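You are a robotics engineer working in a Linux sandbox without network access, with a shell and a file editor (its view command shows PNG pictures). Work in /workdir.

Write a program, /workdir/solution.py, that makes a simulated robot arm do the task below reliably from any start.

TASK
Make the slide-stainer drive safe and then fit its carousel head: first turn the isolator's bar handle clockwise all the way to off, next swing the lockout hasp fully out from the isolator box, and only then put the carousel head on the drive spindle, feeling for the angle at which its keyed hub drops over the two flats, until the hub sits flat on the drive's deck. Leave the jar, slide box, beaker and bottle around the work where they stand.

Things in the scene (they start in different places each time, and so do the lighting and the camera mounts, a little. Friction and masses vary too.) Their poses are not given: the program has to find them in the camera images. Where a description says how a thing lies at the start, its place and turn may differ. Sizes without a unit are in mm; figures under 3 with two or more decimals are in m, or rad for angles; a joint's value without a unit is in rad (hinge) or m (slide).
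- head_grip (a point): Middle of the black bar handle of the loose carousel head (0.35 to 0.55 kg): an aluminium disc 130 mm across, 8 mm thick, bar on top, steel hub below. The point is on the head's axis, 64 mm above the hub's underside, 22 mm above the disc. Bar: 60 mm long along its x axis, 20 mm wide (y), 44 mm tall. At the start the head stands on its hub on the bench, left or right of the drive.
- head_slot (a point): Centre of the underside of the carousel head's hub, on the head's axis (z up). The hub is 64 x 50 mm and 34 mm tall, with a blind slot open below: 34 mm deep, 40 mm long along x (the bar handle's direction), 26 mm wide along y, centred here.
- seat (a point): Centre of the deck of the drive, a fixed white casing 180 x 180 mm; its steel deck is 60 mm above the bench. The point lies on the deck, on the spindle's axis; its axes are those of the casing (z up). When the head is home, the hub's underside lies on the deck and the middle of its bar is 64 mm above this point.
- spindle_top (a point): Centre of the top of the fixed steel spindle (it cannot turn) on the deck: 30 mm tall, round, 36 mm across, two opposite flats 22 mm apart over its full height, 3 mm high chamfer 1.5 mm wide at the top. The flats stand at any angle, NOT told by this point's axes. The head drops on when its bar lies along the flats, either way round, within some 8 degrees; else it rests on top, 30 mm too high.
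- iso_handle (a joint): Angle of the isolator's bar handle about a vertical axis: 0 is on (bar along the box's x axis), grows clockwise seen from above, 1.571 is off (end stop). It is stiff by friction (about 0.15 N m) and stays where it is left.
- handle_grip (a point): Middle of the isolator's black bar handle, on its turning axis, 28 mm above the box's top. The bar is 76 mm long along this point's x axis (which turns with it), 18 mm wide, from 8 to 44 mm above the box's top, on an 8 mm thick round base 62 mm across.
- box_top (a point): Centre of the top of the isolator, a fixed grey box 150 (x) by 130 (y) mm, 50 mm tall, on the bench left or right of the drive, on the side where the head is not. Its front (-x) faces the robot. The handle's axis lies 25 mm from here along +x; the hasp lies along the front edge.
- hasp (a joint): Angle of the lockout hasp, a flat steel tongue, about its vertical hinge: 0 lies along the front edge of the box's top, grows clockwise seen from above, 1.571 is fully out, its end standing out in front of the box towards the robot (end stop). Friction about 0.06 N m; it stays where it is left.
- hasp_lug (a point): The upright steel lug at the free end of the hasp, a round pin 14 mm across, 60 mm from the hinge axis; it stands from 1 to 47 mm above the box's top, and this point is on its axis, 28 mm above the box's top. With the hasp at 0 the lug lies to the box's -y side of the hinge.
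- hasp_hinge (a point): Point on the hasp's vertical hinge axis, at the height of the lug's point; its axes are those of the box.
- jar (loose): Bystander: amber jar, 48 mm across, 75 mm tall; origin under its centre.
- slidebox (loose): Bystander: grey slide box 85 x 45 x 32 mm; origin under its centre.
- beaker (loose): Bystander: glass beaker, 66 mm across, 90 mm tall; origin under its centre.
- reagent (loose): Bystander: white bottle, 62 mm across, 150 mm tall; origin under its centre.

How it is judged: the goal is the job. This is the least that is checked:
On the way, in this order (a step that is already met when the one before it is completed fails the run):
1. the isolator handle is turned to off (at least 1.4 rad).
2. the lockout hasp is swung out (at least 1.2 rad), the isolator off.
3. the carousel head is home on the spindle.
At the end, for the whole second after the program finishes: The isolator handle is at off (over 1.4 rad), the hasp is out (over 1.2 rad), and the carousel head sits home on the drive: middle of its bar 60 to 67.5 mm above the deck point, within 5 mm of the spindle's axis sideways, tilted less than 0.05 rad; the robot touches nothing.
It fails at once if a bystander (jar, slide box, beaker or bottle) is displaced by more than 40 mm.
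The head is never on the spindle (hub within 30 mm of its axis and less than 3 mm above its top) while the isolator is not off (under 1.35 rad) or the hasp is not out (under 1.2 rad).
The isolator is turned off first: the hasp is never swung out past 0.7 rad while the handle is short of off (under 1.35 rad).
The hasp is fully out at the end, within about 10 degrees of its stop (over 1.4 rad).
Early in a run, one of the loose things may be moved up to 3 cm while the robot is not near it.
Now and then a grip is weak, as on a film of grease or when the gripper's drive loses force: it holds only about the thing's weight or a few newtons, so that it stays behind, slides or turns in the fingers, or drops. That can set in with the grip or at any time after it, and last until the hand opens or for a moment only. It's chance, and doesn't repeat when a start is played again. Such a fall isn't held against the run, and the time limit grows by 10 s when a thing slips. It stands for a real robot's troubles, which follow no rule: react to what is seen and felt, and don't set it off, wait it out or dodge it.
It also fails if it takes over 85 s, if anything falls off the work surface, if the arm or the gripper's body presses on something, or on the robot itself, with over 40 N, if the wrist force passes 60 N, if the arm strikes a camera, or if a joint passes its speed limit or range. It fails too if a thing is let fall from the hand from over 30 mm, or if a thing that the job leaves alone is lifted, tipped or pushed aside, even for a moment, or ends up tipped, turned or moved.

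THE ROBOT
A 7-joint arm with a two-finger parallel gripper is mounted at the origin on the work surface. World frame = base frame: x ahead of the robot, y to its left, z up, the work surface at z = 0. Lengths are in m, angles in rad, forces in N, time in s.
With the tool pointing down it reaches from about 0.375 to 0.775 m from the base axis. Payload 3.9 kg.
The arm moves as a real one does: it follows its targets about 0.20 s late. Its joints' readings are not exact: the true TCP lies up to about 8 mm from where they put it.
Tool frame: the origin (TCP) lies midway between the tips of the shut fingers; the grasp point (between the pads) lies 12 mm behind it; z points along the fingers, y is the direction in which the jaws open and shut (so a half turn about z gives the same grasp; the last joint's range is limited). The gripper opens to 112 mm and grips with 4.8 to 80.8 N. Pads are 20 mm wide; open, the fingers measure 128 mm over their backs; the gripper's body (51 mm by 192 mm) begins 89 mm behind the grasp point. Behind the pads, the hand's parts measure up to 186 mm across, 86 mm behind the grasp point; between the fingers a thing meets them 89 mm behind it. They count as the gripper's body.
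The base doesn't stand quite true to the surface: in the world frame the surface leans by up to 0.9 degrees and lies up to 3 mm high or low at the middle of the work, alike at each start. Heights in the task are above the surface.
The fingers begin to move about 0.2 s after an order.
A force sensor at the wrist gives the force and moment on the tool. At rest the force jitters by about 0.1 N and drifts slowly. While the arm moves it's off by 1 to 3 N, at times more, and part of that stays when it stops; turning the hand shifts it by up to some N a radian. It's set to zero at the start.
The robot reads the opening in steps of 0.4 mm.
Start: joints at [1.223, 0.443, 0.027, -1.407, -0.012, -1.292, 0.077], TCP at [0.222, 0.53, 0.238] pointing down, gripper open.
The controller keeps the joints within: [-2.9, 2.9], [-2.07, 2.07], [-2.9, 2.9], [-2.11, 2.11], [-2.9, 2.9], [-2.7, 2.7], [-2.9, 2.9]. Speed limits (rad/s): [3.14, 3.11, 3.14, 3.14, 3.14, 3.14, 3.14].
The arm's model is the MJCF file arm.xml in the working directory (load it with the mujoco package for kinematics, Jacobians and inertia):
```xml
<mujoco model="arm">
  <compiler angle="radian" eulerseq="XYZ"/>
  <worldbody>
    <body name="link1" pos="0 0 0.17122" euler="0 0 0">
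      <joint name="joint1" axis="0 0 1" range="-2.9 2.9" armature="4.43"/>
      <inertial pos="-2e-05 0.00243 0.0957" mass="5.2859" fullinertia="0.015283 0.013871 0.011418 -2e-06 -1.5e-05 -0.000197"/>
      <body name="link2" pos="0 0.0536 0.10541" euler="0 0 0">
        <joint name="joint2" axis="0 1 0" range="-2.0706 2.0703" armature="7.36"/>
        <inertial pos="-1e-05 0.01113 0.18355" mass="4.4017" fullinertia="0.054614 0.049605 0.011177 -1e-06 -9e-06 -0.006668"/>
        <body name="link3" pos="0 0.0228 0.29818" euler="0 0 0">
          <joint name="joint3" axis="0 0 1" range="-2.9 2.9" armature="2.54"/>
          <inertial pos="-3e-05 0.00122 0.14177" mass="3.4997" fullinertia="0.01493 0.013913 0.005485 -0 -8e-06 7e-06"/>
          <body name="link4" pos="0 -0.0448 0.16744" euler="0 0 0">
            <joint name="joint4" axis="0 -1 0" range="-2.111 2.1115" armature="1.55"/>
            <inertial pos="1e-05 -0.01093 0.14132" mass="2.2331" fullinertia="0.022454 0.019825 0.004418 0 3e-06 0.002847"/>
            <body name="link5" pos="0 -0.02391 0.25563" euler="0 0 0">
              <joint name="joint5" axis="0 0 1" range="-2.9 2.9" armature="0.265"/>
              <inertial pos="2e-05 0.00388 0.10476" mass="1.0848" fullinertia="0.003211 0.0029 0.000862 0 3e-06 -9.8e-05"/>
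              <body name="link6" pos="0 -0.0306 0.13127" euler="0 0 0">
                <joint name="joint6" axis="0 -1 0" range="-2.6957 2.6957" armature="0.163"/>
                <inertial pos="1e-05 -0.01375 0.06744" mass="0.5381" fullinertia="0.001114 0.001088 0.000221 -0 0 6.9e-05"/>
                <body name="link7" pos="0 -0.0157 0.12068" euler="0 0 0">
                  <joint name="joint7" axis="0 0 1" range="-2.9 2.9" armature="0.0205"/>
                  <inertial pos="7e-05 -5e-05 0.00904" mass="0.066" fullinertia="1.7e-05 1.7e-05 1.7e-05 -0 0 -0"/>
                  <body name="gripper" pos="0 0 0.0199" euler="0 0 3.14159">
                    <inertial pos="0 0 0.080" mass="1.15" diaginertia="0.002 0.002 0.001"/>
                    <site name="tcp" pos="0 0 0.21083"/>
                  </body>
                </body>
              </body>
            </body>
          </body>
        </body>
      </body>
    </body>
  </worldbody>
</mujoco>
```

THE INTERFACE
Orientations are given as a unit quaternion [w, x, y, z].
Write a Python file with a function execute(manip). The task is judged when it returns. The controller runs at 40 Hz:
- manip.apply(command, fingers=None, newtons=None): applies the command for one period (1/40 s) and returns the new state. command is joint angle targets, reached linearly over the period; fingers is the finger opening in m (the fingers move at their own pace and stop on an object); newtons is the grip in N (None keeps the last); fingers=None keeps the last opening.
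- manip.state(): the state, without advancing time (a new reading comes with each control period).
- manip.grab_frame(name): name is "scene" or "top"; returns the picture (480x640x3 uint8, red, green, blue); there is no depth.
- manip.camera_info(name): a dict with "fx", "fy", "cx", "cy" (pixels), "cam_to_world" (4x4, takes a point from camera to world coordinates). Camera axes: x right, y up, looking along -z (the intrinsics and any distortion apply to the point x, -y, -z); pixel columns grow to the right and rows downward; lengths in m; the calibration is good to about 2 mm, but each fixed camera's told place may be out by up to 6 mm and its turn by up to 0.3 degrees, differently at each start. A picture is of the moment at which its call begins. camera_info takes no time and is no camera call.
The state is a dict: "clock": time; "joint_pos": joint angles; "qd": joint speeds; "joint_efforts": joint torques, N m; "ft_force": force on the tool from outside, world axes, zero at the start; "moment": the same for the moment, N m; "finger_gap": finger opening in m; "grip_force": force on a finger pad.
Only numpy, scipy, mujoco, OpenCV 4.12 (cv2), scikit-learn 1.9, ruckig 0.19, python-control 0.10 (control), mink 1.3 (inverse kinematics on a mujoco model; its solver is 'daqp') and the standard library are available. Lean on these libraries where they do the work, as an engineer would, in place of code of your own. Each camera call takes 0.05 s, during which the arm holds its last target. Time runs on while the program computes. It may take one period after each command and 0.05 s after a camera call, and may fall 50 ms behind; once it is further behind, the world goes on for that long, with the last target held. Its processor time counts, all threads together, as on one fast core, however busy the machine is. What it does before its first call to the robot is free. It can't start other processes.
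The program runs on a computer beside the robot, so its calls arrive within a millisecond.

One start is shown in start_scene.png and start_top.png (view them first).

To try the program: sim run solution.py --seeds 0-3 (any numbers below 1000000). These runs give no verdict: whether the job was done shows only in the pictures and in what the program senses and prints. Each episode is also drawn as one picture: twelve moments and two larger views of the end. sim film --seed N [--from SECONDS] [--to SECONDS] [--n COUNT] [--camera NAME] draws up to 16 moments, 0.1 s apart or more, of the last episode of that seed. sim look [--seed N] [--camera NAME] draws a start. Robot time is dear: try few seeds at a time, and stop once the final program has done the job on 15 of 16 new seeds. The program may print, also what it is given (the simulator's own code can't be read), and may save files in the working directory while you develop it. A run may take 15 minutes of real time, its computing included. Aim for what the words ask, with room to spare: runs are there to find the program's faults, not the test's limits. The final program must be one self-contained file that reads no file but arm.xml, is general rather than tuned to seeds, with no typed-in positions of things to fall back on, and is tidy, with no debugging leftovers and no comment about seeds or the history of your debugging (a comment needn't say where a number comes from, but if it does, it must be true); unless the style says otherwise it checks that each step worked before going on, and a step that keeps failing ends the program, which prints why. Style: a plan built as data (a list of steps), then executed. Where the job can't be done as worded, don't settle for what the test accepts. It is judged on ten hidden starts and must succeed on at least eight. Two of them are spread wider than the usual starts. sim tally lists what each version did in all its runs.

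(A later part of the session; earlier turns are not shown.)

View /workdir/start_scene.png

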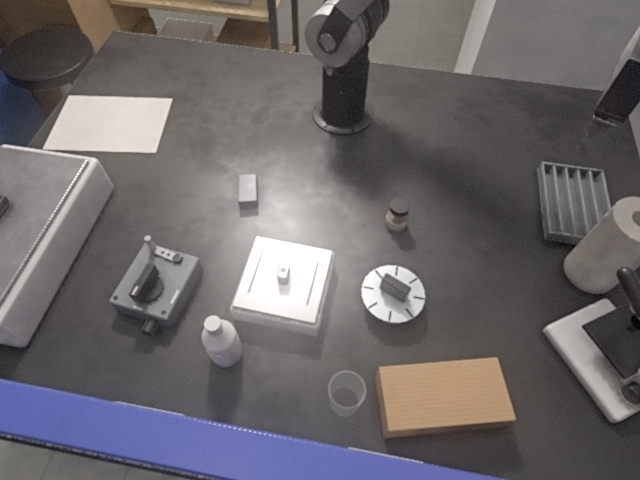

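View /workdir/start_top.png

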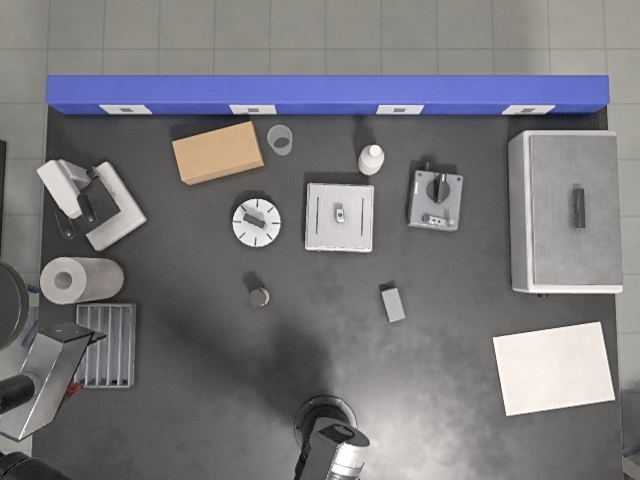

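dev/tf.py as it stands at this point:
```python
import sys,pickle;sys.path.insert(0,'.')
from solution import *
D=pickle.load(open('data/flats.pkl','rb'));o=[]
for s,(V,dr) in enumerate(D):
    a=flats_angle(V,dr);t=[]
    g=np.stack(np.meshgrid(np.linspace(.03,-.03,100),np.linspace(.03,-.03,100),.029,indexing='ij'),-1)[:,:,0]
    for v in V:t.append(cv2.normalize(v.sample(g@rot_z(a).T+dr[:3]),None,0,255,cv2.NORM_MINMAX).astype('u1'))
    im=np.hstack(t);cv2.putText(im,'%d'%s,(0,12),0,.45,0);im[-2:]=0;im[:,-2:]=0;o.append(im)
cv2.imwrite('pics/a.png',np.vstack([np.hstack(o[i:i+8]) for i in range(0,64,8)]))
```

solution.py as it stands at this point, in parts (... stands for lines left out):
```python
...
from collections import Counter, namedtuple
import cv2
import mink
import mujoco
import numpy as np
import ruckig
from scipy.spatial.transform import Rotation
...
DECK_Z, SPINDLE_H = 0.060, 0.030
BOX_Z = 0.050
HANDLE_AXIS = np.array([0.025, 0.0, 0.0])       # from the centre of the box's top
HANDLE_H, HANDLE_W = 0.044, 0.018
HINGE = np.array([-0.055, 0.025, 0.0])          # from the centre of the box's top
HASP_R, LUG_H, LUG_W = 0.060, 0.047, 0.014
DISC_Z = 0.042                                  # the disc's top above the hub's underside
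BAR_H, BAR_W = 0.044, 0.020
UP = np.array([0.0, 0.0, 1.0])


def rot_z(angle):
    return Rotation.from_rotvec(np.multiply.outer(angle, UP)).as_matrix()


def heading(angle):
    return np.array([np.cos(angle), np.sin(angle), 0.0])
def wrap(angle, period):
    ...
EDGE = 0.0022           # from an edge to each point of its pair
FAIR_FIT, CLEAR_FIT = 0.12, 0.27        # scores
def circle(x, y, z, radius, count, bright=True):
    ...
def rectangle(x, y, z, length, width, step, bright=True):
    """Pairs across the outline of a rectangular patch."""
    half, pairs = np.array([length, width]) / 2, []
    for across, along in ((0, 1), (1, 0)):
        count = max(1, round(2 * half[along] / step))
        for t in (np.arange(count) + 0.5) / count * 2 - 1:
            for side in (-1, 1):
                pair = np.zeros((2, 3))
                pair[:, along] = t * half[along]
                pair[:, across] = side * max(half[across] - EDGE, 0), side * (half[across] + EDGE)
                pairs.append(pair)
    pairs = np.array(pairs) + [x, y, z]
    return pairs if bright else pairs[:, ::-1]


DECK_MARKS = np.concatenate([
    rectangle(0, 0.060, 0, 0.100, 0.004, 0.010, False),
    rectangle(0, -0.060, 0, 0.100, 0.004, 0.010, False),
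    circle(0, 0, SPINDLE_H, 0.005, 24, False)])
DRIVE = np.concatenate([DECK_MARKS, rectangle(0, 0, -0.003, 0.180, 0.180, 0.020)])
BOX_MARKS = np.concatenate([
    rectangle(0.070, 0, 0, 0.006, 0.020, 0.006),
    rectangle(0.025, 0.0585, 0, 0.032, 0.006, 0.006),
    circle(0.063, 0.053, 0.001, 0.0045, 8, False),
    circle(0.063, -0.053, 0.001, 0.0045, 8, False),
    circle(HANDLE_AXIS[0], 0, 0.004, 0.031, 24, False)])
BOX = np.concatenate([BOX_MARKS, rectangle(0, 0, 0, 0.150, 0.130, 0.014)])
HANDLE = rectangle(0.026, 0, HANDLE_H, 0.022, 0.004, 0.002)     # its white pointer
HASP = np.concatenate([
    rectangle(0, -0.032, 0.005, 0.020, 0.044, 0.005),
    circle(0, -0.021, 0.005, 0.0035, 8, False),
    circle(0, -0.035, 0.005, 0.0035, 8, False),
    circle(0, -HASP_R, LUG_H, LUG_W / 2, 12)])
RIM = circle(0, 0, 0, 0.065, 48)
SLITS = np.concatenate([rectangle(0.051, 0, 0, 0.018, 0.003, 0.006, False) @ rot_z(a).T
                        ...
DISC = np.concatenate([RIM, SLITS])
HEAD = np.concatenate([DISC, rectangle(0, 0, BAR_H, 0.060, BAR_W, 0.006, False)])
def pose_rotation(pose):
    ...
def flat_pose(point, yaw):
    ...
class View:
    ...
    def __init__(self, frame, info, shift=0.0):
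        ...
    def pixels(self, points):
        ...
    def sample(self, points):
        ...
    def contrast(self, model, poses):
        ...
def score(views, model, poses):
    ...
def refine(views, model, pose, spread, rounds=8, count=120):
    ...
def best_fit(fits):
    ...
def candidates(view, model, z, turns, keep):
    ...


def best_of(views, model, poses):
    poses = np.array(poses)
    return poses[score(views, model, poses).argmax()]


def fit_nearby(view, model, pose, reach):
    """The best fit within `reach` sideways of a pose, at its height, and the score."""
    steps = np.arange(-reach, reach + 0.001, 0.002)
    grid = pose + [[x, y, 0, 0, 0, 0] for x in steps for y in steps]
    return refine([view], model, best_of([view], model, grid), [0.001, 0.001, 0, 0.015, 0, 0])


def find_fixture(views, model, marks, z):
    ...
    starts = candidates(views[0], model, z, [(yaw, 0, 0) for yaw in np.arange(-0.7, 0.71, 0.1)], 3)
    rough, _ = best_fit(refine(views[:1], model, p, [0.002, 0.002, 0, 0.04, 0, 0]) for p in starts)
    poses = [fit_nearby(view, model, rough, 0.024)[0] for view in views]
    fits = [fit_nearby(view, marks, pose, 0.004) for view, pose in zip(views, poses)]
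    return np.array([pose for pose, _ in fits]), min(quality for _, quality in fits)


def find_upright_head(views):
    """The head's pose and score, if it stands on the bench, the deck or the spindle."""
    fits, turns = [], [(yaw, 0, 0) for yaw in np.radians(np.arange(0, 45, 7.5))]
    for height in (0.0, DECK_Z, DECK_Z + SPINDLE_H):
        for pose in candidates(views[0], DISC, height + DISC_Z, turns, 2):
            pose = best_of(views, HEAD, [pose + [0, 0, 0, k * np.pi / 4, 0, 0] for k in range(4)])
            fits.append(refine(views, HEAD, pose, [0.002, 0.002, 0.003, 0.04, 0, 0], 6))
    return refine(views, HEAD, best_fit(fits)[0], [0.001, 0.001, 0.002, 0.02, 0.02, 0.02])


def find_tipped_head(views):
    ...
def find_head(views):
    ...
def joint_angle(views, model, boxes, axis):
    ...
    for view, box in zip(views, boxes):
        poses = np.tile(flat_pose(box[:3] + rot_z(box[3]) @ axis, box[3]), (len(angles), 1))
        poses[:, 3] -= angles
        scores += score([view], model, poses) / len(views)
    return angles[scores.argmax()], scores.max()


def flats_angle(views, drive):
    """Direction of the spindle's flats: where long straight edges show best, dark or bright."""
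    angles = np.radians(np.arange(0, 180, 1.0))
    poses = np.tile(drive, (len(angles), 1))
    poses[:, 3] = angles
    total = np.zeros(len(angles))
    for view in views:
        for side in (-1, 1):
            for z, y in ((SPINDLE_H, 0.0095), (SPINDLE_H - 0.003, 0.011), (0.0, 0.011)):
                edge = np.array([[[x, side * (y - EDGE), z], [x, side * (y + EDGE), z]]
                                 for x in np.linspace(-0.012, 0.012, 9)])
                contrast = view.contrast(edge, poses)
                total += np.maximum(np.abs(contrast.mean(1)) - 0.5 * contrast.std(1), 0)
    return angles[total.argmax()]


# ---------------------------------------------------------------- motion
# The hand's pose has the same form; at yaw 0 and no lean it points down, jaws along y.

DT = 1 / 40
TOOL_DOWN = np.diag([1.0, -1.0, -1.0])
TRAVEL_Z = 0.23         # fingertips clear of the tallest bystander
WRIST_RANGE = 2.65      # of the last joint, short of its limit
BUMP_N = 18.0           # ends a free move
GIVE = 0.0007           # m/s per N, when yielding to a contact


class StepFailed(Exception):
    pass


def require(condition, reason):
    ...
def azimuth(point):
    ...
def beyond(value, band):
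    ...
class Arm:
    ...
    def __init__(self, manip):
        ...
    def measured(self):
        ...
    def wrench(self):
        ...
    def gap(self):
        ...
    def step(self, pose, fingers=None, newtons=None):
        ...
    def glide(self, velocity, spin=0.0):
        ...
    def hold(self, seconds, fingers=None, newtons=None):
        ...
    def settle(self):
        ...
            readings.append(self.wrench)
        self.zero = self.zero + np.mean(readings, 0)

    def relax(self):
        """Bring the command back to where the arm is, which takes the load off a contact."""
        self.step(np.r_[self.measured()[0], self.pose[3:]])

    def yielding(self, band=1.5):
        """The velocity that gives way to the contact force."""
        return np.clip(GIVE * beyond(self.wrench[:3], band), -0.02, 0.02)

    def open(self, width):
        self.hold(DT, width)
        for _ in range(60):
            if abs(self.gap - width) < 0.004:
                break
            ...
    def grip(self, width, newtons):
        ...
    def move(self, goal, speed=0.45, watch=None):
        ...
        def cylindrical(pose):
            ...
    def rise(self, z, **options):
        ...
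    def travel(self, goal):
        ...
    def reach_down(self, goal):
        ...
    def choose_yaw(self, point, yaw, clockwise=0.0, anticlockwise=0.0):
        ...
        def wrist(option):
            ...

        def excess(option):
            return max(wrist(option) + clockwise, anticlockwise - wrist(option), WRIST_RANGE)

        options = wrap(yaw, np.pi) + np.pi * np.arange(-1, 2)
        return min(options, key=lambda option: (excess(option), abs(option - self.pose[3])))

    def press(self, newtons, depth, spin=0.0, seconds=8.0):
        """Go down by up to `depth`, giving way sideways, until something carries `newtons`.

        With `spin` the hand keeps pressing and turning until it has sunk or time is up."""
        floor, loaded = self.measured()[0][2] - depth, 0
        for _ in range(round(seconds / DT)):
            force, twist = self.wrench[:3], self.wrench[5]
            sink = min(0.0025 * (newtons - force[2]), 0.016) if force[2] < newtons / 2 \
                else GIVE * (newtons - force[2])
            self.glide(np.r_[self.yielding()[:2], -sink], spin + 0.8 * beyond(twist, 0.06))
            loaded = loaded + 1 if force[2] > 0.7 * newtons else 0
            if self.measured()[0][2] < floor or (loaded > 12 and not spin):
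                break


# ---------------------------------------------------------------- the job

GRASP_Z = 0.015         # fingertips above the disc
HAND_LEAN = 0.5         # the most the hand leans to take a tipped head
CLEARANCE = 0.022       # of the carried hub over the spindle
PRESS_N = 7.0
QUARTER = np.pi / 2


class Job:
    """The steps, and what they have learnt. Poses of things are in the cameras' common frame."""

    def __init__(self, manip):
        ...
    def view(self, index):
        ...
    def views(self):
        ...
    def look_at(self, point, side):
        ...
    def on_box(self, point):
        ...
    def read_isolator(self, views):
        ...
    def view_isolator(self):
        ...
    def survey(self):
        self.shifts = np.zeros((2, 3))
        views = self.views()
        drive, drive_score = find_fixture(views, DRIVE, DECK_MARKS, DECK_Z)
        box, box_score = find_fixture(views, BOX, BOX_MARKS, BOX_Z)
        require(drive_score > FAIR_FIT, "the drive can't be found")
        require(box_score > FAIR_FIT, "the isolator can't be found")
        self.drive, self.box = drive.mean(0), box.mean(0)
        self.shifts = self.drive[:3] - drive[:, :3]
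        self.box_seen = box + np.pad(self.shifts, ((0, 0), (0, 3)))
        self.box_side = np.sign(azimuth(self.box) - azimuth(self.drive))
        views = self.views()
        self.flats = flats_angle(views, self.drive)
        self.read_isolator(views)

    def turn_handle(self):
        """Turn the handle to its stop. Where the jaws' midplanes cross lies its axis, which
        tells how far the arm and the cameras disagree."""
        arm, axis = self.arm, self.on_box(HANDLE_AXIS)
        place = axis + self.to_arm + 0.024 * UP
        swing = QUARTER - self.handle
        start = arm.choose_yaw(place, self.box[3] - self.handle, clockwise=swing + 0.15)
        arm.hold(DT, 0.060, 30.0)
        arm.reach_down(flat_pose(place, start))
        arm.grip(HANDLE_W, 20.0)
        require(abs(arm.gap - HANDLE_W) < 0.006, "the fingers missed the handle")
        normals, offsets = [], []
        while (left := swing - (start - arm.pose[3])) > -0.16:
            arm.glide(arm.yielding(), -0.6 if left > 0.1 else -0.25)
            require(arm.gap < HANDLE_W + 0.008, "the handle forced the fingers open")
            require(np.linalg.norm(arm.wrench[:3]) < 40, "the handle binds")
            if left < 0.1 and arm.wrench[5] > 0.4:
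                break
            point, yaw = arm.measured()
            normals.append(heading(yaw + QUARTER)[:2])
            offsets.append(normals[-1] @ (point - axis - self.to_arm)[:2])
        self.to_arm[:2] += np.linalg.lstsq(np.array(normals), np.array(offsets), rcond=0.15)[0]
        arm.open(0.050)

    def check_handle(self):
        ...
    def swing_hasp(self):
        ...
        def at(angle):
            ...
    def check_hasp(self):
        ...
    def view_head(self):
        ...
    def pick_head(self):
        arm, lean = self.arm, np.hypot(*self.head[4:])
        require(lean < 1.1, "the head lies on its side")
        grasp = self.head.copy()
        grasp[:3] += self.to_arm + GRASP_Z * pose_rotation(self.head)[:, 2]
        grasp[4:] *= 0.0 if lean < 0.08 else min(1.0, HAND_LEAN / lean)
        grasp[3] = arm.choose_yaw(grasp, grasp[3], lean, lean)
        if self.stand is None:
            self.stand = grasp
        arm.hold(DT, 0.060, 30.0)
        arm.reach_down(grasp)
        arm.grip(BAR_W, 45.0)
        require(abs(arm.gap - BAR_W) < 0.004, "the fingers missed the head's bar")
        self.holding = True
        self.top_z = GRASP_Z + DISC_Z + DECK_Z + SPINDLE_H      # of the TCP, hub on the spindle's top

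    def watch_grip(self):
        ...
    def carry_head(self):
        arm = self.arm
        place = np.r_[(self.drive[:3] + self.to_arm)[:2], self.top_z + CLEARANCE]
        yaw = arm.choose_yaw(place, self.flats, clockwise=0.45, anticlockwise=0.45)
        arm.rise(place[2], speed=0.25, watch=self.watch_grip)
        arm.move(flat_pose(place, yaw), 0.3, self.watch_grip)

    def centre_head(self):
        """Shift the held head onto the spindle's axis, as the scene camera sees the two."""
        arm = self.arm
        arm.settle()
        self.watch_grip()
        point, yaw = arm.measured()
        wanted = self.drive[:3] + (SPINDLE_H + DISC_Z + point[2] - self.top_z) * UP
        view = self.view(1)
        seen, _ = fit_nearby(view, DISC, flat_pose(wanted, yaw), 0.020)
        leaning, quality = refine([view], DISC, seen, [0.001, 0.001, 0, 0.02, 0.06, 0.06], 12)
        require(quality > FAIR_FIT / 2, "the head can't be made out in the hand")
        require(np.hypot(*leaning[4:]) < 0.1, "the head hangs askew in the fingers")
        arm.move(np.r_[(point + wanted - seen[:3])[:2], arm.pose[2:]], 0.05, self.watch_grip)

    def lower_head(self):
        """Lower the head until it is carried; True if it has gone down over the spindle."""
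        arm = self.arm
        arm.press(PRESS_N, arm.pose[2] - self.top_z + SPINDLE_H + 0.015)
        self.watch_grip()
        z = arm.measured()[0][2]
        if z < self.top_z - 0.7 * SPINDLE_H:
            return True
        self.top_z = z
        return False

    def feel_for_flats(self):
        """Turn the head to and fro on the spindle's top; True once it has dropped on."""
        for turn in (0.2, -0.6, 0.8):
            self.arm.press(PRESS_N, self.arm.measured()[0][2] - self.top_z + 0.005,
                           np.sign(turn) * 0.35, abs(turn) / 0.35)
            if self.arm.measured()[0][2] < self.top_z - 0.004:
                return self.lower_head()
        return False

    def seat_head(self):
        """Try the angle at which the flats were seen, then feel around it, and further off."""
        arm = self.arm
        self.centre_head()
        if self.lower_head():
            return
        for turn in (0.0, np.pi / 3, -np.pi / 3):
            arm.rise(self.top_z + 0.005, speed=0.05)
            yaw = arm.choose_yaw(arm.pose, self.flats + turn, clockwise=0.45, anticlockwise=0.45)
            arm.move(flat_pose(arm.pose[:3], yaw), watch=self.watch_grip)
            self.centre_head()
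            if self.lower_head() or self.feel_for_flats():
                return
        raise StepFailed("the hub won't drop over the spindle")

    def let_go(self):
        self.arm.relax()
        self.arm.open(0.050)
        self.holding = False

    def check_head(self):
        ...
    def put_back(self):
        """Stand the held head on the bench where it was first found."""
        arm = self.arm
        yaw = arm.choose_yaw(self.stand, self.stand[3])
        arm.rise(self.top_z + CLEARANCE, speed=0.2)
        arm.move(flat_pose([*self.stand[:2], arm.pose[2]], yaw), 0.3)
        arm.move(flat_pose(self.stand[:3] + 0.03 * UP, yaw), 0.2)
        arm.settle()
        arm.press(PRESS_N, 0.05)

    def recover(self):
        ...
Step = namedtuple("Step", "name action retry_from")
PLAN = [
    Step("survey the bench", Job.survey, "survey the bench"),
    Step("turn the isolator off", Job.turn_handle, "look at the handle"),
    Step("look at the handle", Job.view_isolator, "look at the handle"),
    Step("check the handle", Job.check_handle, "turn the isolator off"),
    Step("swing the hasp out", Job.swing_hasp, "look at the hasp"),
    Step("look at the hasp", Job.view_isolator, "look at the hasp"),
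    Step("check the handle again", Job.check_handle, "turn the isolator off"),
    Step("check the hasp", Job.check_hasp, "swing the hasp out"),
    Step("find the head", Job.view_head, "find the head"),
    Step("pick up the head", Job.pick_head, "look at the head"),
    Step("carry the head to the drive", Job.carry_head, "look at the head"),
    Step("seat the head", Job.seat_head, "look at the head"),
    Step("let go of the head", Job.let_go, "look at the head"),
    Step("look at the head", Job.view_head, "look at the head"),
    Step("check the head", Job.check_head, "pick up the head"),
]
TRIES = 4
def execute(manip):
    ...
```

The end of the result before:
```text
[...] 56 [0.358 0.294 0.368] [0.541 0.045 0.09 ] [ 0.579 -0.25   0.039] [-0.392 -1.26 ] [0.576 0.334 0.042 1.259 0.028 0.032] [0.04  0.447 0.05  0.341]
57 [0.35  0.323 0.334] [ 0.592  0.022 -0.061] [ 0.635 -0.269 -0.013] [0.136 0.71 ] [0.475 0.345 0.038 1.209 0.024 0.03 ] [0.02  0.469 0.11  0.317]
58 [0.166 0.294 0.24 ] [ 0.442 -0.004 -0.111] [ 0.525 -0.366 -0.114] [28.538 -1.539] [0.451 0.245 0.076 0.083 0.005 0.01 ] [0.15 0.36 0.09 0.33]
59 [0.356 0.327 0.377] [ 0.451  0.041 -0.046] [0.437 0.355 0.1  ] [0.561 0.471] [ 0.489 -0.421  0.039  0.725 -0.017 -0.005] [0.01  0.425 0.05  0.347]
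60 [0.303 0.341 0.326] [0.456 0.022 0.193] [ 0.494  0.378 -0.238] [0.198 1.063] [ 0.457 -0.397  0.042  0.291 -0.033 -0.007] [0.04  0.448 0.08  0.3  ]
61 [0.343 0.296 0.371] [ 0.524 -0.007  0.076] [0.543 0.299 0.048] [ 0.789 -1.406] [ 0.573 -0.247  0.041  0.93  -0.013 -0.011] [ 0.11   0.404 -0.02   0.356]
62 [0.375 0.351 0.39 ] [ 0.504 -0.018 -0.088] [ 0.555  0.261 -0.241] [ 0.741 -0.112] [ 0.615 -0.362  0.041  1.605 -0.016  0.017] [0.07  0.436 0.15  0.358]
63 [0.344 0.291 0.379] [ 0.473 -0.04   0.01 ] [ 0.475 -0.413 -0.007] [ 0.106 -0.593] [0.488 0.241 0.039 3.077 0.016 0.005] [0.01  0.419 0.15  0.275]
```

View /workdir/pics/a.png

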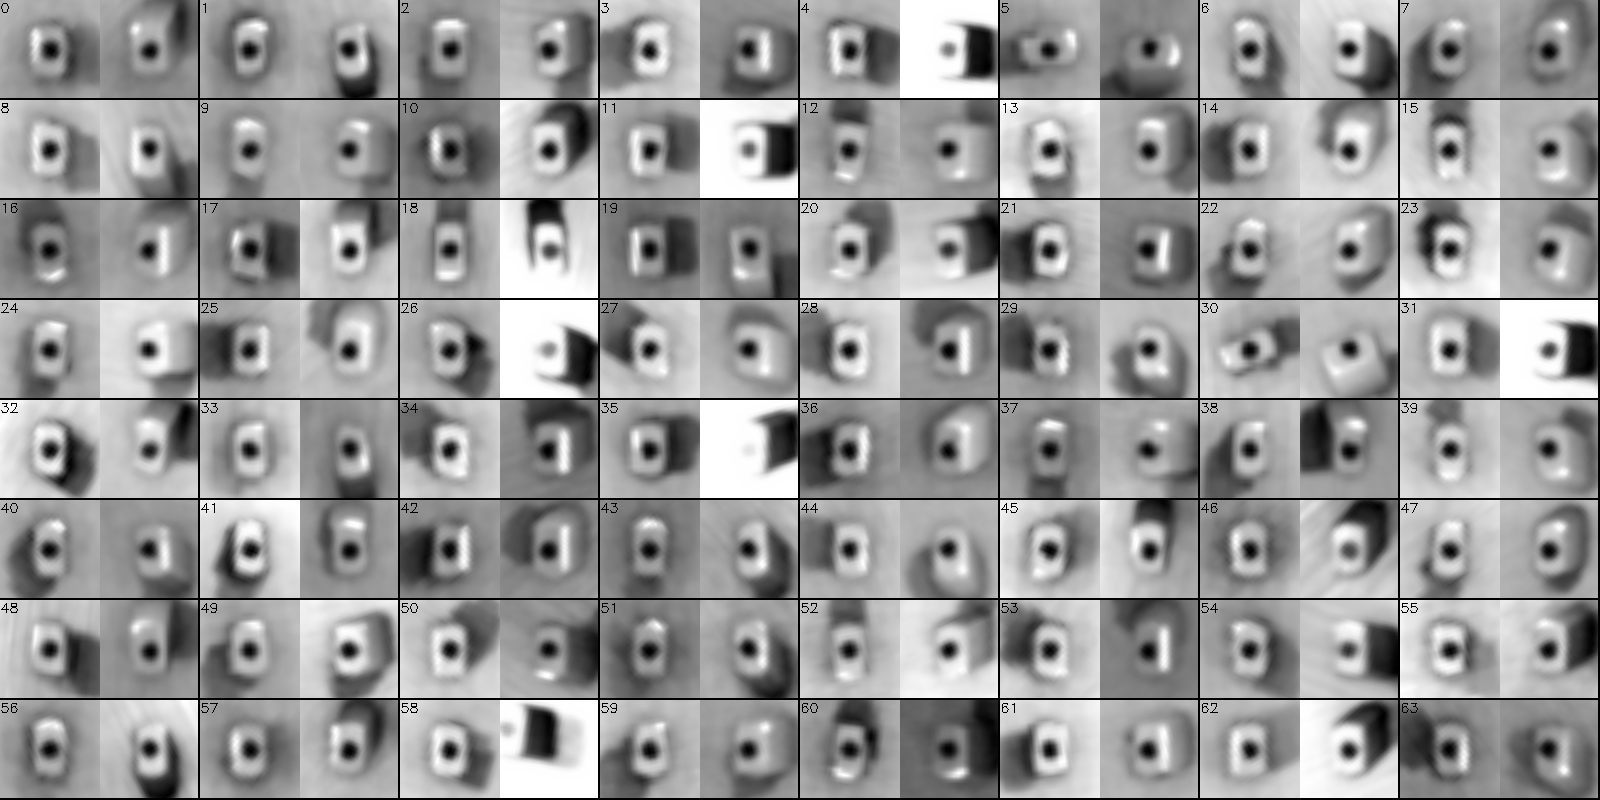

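```bash
cd /workdir; python - <<'E'
import pickle,cv2,numpy as np
from solution import *
o=[]
for s in (58,35,33,50):
    d=pickle.load(open('data/s%03d.pkl'%s,'rb'))
    V=[View(d[n][0],d[n+'_info']) for n in('top','scene')]
    M,K,z=(DRIVE,DECK_MARKS,DECK_Z) if s in(58,35) else (BOX,BOX_MARKS,BOX_Z)
    p=find_fixture(V,M,K,z)[0][1];v=V[1];h=60;z=5
    c=np.round(v.pixels(p[:3]));im=cv2.resize(cv2.getRectSubPix(d['scene'][0],(2*h+1,2*h+1),(float(c[0]),float(c[1]))),None,fx=z,fy=z,interpolation=cv2.INTER_CUBIC)[...,::-1].copy()
    for u in v.pixels(M.mean(1)@pose_rotation(p).T+p[:3]): cv2.circle(im,tuple(np.round((u-c+h+.5)*z-.5).astype(int).tolist()),1,(0,0,255),-1)
    o.append(im)
cv2.imwrite('pics/a.png',np.vstack([np.hstack(o[:2]),np.hstack(o[2:])]))
E
```

View /workdir/pics/a.png

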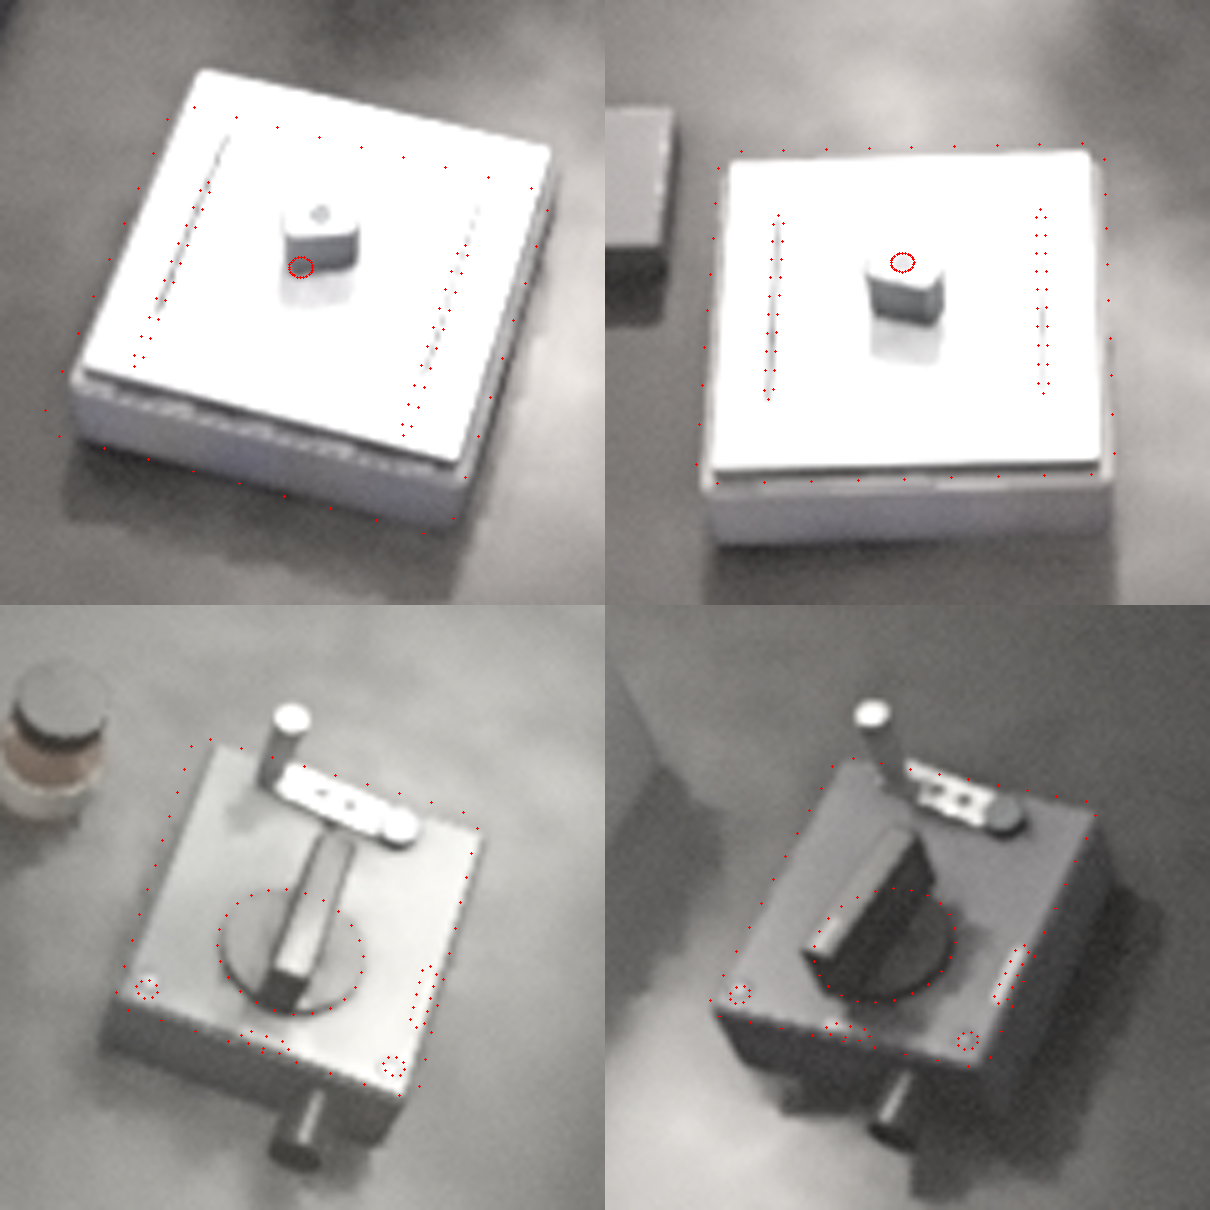

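```bash
cd /workdir; cat > dev/tf2.py <<'E'
import sys,pickle;sys.path.insert(0,'.')
from solution import *
np.set_printoptions(precision=2,suppress=True,linewidth=220)
D=pickle.load(open('data/flats.pkl','rb'))
D[58]=(D[58][0][:1],D[58][1])
A=np.radians(np.arange(180.))
lab=np.array([flats_angle(V,d) for V,d in D]);lab[5]=np.radians(92);lab[30]-=np.radians(68)
def feats(V,dr):
    P=np.tile(dr,(180,1));P[:,3]=A;F={}
    for k,v in enumerate(V):
        for side in(-1,1):
            for nm,z,y in(('t',.03,.0095),('c',.027,.011),('b',0,.011)):
                c=v.contrast(np.array([[[x,side*(y-EDGE),z],[x,side*(y+EDGE),z]] for x in np.linspace(-.012,.012,9)]),P)
                e=np.maximum(abs(c.mean(1))-.5*c.std(1),0)
                F[nm,k]=F.get((nm,k),0)+e
                F['s'+nm,k]=F.get(('s'+nm,k),0)+c.mean(1)
            for nm,z,r in(('e',.027,.018),('eb',0,.018),('ei',.03,.012)):
                c=v.contrast(np.array([[side*(r+d)*heading(a)+z*UP for d in(-EDGE,EDGE)] for a in np.linspace(-.55,.55,9)]),P)
                F[nm,k]=F.get((nm,k),0)+np.maximum(abs(c.mean(1))-.5*c.std(1),0)
                F['s'+nm,k]=F.get(('s'+nm,k),0)+c.mean(1)
    return F
FF=[feats(*d) for d in D]
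def ev(w):
    m=[];er=[]
    for F,l in zip(FF,lab):
        s=sum(c*F.get(k,0) for k,c in w.items())+np.zeros(180);d=abs(wrap(A-l,np.pi))
        m.append((s[d<.15].max()-s[d>.6].max())/(np.ptp(s)+1e-9));er.append(np.degrees(wrap(A[s.argmax()]-l,np.pi)))
    m=np.array(m);return np.sort(m)[:6],np.argsort(m)[:4],np.median(m).round(2),np.sort(np.abs(er))[[32,56,60,62,63]]
for k in FF[0]:print(k,*ev({k:1}))
b={(n,k):1 for n in 'tcb' for k in(0,1)}
print('base',*ev(b))
for nm,w in dict(e={('e',0):1,('e',1):1},se={('se',0):1,('se',1):1},sc={('sc',0):1},scse={('sc',0):1,('se',0):1},sce={('sc',0):1,('se',0):1,('e',1):1,('eb',1):1},all={('sc',0):1,('se',0):1,('sc',1):1,('se',1):1}).items():print(nm,*ev({**b,**w}))
print('signed',*ev({('sc',0):1,('se',0):1,('sc',1):1,('se',1):1}))
print('signed top',*ev({('sc',0):1,('se',0):1}))
E
python dev/tf2.py
```

```text
('t', 0) [0.15 0.38 0.54 0.62 0.63 0.64] [ 5 37  7 60] 0.74 [1. 3. 3. 5. 8.]
('st', 0) [0.41 0.41 0.43 0.44 0.44 0.45] [ 6  7 26 13] 0.56 [1. 4. 5. 7. 8.]
('c', 0) [-0.75 -0.71 -0.48 -0.47 -0.36 -0.28] [15 30  5 52] 0.65 [ 2. 13. 77. 87. 90.]
('sc', 0) [-0.76 -0.58 -0.45 -0.31 -0.19 -0.19] [15 30 39 52] 0.49 [ 3. 20. 35. 52. 55.]
('b', 0) [-0.99 -0.7  -0.68 -0.68 -0.6  -0.57] [38  2 15 52] 0.57 [ 3. 73. 80. 85. 89.]
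('sb', 0) [-0.83 -0.79 -0.79 -0.68 -0.59 -0.53] [15 41 25 42] 0.4 [ 4. 32. 52. 64. 87.]
('e', 0) [-1.   -0.98 -0.94 -0.88 -0.86 -0.83] [32 55 48 25] -0.06 [54. 87. 89. 90. 90.]
('se', 0) [-0.02 -0.02  0.02  0.02  0.04  0.05] [42  4 25 48] 0.24 [ 7. 17. 19. 20. 21.]
('eb', 0) [-0.88 -0.87 -0.82 -0.81 -0.79 -0.79] [61 41 30 47] 0.06 [16. 83. 86. 89. 90.]
('seb', 0) [-0.86 -0.7  -0.05 -0.04 -0.03  0.01] [25 42 48  4] 0.19 [11. 20. 25. 85. 87.]
('ei', 0) [-0.98 -0.98 -0.98 -0.97 -0.97 -0.97] [17 54 20 46] -0.9 [83. 89. 90. 90. 90.]
('sei', 0) [-0.98 -0.97 -0.96 -0.96 -0.96 -0.96] [49 11 62 58] -0.92 [82. 89. 90. 90. 90.]
('t', 1) [-1.   -1.   -0.63 -0.59 -0.33 -0.2 ] [23 12 30 37] 0.66 [ 2. 77. 84. 86. 89.]
('st', 1) [-0.6  -0.43 -0.43 -0.24 -0.17 -0.17] [27 30 40 24] 0.42 [ 6. 22. 38. 52. 71.]
('c', 1) [-0.57 -0.24 -0.21 -0.13 -0.08 -0.02] [45 47 62  5] 0.5 [ 3. 22. 71. 89. 90.]
('sc', 1) [-0.58 -0.37 -0.27 -0.23 -0.22 -0.05] [18 47  2 24] 0.35 [ 5. 30. 47. 60. 71.]
('b', 1) [-0.84 -0.62 -0.62 -0.6  -0.58 -0.43] [53 25 42 12] 0.49 [ 5. 46. 74. 83. 83.]
('sb', 1) [-0.95 -0.94 -0.93 -0.91 -0.9  -0.9 ] [20 26  8 11] -0.59 [56. 83. 85. 90. 90.]
('e', 1) [-0.86 -0.86 -0.75 -0.72 -0.7  -0.61] [ 2 52 35 26] 0.27 [11. 48. 71. 82. 83.]
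('se', 1) [-0.96 -0.93 -0.73 -0.37 -0.28 -0.24] [11 31  4 20] 0.2 [10. 40. 71. 86. 88.]
('eb', 1) [-1.   -0.94 -0.91 -0.91 -0.89 -0.85] [ 3 28 15  5] -0.25 [38. 77. 84. 90. 90.]
('seb', 1) [-0.98 -0.95 -0.93 -0.93 -0.93 -0.92] [54 11  4 63] -0.55 [68. 87. 88. 89. 90.]
('ei', 1) [-1.   -0.99 -0.99 -0.98 -0.98 -0.98] [35 26 31 21] -0.67 [86. 89. 89. 90. 90.]
('sei', 1) [-0.99 -0.97 -0.97 -0.97 -0.97 -0.96] [21 11 35  4] -0.86 [81. 89. 89. 89. 90.]
base [-0.49 -0.09  0.09  0.24  0.28  0.44] [ 5 30 15 37] 0.72 [ 0.  0.  0. 68. 86.]
e [0.08 0.11 0.13 0.25 0.47 0.48] [30 15  5 52] 0.71 [0. 2. 3. 4. 4.]
se [0.4  0.5  0.52 0.53 0.54 0.54] [ 7 26 14 38] 0.65 [1. 2. 3. 4. 4.]
sc [-0.33 -0.23 -0.13  0.35  0.45  0.47] [ 5 30 15 52] 0.73 [ 0.  2.  3. 81. 89.]
scse [0.46 0.48 0.51 0.53 0.53 0.54] [ 7 15 49 38] 0.65 [0. 2. 2. 3. 4.]
sce [0.1  0.4  0.43 0.44 0.5  0.51] [15  7 30 47] 0.65 [0. 2. 3. 4. 4.]
all [0.38 0.44 0.49 0.5  0.5  0.5 ] [ 7 47 13 38] 0.62 [0. 2. 3. 4. 4.]
signed [0.18 0.18 0.18 0.23 0.23 0.24] [ 7 47  6 26] 0.38 [ 2.  6.  7. 11. 13.]
signed top [0.17 0.2  0.22 0.23 0.23 0.23] [ 7 15  1 40] 0.37 [ 3.  9. 10. 12. 12.]
```

```bash
cd /workdir; python - <<'E'
s=open('solution.py').read()
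def rep(a,b):
    global s
    assert s.count(a)==1,a
    s=s.replace(a,b)
def between(a,b,new):
    global s
    i=s.index(a);j=s.index(b,i);s=s[:i]+new+s[j:]
between("def flats_angle","\n\n# ----",'''def flats_angle(views, drive):
    """Direction of the spindle's flats. Seen from above, its top is brighter than what lies
    around it; in either view the flats also show long straight edges, dark or bright."""
    angles = np.radians(np.arange(180))
    poses = np.tile(drive, (len(angles), 1))
    poses[:, 3] = angles
    total = np.zeros(len(angles))
    for side in (-1, 1):
        end = np.array([[side * (0.018 + d) * heading(a) + (SPINDLE_H - 0.003) * UP
                         for d in (-EDGE, EDGE)] for a in np.linspace(-0.55, 0.55, 9)])
        edges = [np.array([[[x, side * (y + d), z] for d in (-EDGE, EDGE)]
                           for x in np.linspace(-0.012, 0.012, 9)])
                 for y, z in ((0.0095, SPINDLE_H), (0.011, SPINDLE_H - 0.003), (0.011, 0.0))]
        total += views[0].contrast(end, poses).mean(1) + views[0].contrast(edges[0], poses).mean(1)
        for contrast in (view.contrast(edge, poses) for view in views for edge in edges):
            total += np.maximum(np.abs(contrast.mean(1)) - 0.5 * contrast.std(1), 0)
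    return angles[total.argmax()]
''')
rep("DRIVE = np.concatenate([DECK_MARKS, rectangle(0, 0, -0.003, 0.180, 0.180, 0.020)])",
"DRIVE = np.concatenate([DECK_MARKS, rectangle(0, 0, 0, 0.170, 0.170, 0.020),\n                        rectangle(0, 0, -0.005, 0.180, 0.180, 0.020)])")
between("def fit_nearby","def find_upright_head",'''def sideways(reach):
    """A grid of horizontal changes to a pose."""
    steps = np.arange(-reach, reach + 0.001, 0.002)
    return np.array([[x, y, 0, 0, 0, 0] for x in steps for y in steps])


def fit_nearby(view, model, pose, reach):
    """The best fit within `reach` sideways of a pose, at its height, and the score."""
    start = best_of([view], model, pose + sideways(reach))
    return refine([view], model, start, [0.001, 0.001, 0, 0.015, 0, 0])


def find_fixture(top, model, z):
    """A fixed thing's pose in the top view, and the score."""
    starts = candidates(top, model, z, [(yaw, 0, 0) for yaw in np.arange(-0.7, 0.71, 0.1)], 3)
    return best_fit(refine([top], model, pose, [0.002, 0.002, 0, 0.04, 0, 0]) for pose in starts)


def fit_fixtures(views, drive, box):
    """The drive's and the isolator's poses as each camera has them. The cameras disagree by
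    much the same at both, so glare on one of the two can't mislead the search."""
    shifts = sideways(0.026)
    scores = score(views[1:], DRIVE, drive + shifts) + score(views[1:], BOX, box + shifts)
    shift = shifts[scores.argmax()]
    return [np.array([fit_nearby(views[0], marks, pose, 0.002)[0],
                      fit_nearby(views[1], marks, pose + shift, 0.004)[0]])
            for marks, pose in ((DECK_MARKS, drive), (BOX_MARKS, box))]


''')
between("        drive, drive_score =","        self.drive, self.box =",'''        drive, drive_score = find_fixture(views[0], DRIVE, DECK_Z)
        box, box_score = find_fixture(views[0], BOX, BOX_Z)
        require(drive_score > FAIR_FIT, "the drive can't be found")
        require(box_score > FAIR_FIT, "the isolator can't be found")
        drive, box = fit_fixtures(views, drive, box)
''')
between("    def press(","\n\n# ----",'''    def press(self, floor):
        """Go down, giving way sideways and in yaw, until something carries the hand."""
        loaded = 0
        while loaded < 6 and self.pose[2] > floor:
            force = self.wrench[2]
            sink = 0.012 if force < PRESS_N / 2 else GIVE * (PRESS_N - force)
            self.glide(np.r_[self.yielding()[:2], -sink], self.yielding_spin())
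            loaded += force > PRESS_N / 2

    def twist(self, angle, pivot, floor):
        """Turn by `angle` while pressing down, about an axis `pivot` along the hand's x.

        The turning waits while nothing carries the hand. True if it sinks to `floor`."""
        goal = self.pose[3] + angle
        for _ in range(round((abs(angle) / 0.4 + 1.5) / DT)):
            force = self.wrench[2]
            spin = self.yielding_spin() + (np.sign(angle) * 0.4 if force > PRESS_N / 3 else 0.0)
            velocity = np.r_[self.yielding()[:2], GIVE * (force - PRESS_N)]
            self.glide(velocity - spin * pivot * heading(self.pose[3] + QUARTER), spin)
            if self.measured()[0][2] < floor:
                return True
            if (goal - self.pose[3]) * angle < 0:
                break
        return False
''')
rep('''    def yielding(self, band=1.5):
        """The velocity that gives way to the contact force."""
        return np.clip(GIVE * beyond(self.wrench[:3], band), -0.02, 0.02)
''','''    def yielding(self):
        """The velocity that gives way to the contact force, less so vertically."""
        return np.clip(GIVE * beyond(self.wrench[:3], 1.5) * [1, 1, 0.4], -0.02, 0.02)

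    def yielding_spin(self):
        return np.clip(0.8 * beyond(self.wrench[5], 0.06), -0.5, 0.5)
''')
rep("PRESS_N = 7.0\nQUARTER = np.pi / 2\n","SWEEP = 0.42            # to either side, when feeling for the flats\n")
rep("GIVE = 0.0007 ","PRESS_N = 7.0\nGIVE = 0.0007 ")
rep("UP = np.array([0.0, 0.0, 1.0])\n","UP = np.array([0.0, 0.0, 1.0])\nQUARTER = np.pi / 2\n")
rep("arm.grip(HANDLE_W, 20.0)","arm.grip(HANDLE_W, 17.0)")
rep("arm.wrench[5] > 0.4:","arm.wrench[5] > 0.36:")
rep("arm.grip(BAR_W, 45.0)","arm.grip(BAR_W, 60.0)")
rep("arm.press(PRESS_N, 0.05)","arm.press(self.stand[2] - 0.02)")
rep("arm.press(PRESS_N, arm.pose[2] - self.top_z + SPINDLE_H + 0.015)","arm.press(self.top_z - SPINDLE_H - 0.015)")
rep("clockwise=0.45, anticlockwise=0.45)\n        arm.rise","SWEEP, SWEEP)\n        arm.rise")
rep('''        arm.move(np.r_[(point + wanted''','''        self.pivot = (seen[:3] + self.to_arm - point) @ heading(yaw)
        arm.move(np.r_[(point + wanted''')
between("    def feel_for_flats","    def let_go",'''    def feel_for_flats(self):
        """Turn the head to and fro on the spindle's top; True once it has dropped on."""
        sank = any(self.arm.twist(angle, self.pivot, self.top_z - 0.004) for angle in (SWEEP, -2 * SWEEP))
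        self.watch_grip()
        return sank and self.lower_head()

    def seat_head(self):
        """Try the angle at which the flats were seen, then feel around it, then all the rest."""
        arm = self.arm
        self.centre_head()
        if self.lower_head():
            return
        for turn in (0.0, QUARTER, QUARTER / 2, -QUARTER / 2):
            arm.rise(self.top_z + 0.007, speed=0.05)
            yaw = arm.choose_yaw(arm.pose, self.flats + turn, SWEEP, SWEEP)
            arm.move(flat_pose(arm.pose[:3], yaw), watch=self.watch_grip)
            self.centre_head()
            if self.lower_head() or self.feel_for_flats():
                return
        raise StepFailed("the hub won't drop over the spindle")

''')
open('solution.py','w').write(s)
E
cat > dev/tv3.py <<'E'
import sys,pickle;sys.path.insert(0,'.')
from solution import *
np.set_printoptions(precision=3,suppress=True,linewidth=200)
old=pickle.load(open('data/flats.pkl','rb'));R=[];D=[]
for s in range(64):
    d=pickle.load(open('data/s%03d.pkl'%s,'rb'))
    V=[View(d[n][0],d[n+'_info']) for n in('top','scene')]
    (dr,sd),(bx,sb)=find_fixture(V[0],DRIVE,DECK_Z),find_fixture(V[0],BOX,BOX_Z);dr,bx=fit_fixtures(V,dr,bx)
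    sh=dr.mean(0)[:3]-dr[:,:3];V=[View(d[n][0],d[n+'_info'],h) for n,h in zip(('top','scene'),sh)];bx[:,:3]+=sh
    D.append((V,dr.mean(0)))
    R.append([sd,sb,*(bx[0]-bx[1])[:2]*1e3,*(dr.mean(0)-old[s][1])[:2]*1e3,*joint_angle(V,HANDLE,bx,HANDLE_AXIS),*joint_angle(V,HASP,bx,HINGE)])
R=np.array(R);print(R.min(0),R.argmin(0),R.max(0),R.argmax(0),R[[35,58]],sep='\n')
pickle.dump(D,open('data/flats.pkl','wb'))
E
python dev/tv3.py; python dev/tf.py
```

View /workdir/pics/a.png

```text
[  0.315   0.274  -4.493  -3.149 -14.11   -0.032  -0.01    0.295  -0.03    0.231]
[ 2 34 55  2 58 14 41  8 29 33]
[0.409 0.395 2.711 3.222 0.041 1.838 0.15  0.494 0.2   0.379]
[12 45 26 33 34 58 12 11 50 11]
[[  0.333   0.361   0.384  -0.794   0.018   0.009   0.11    0.377   0.13    0.31 ]
 [  0.361   0.324   0.368   2.096 -14.11    1.838   0.15    0.36    0.09    0.33 ]]
```

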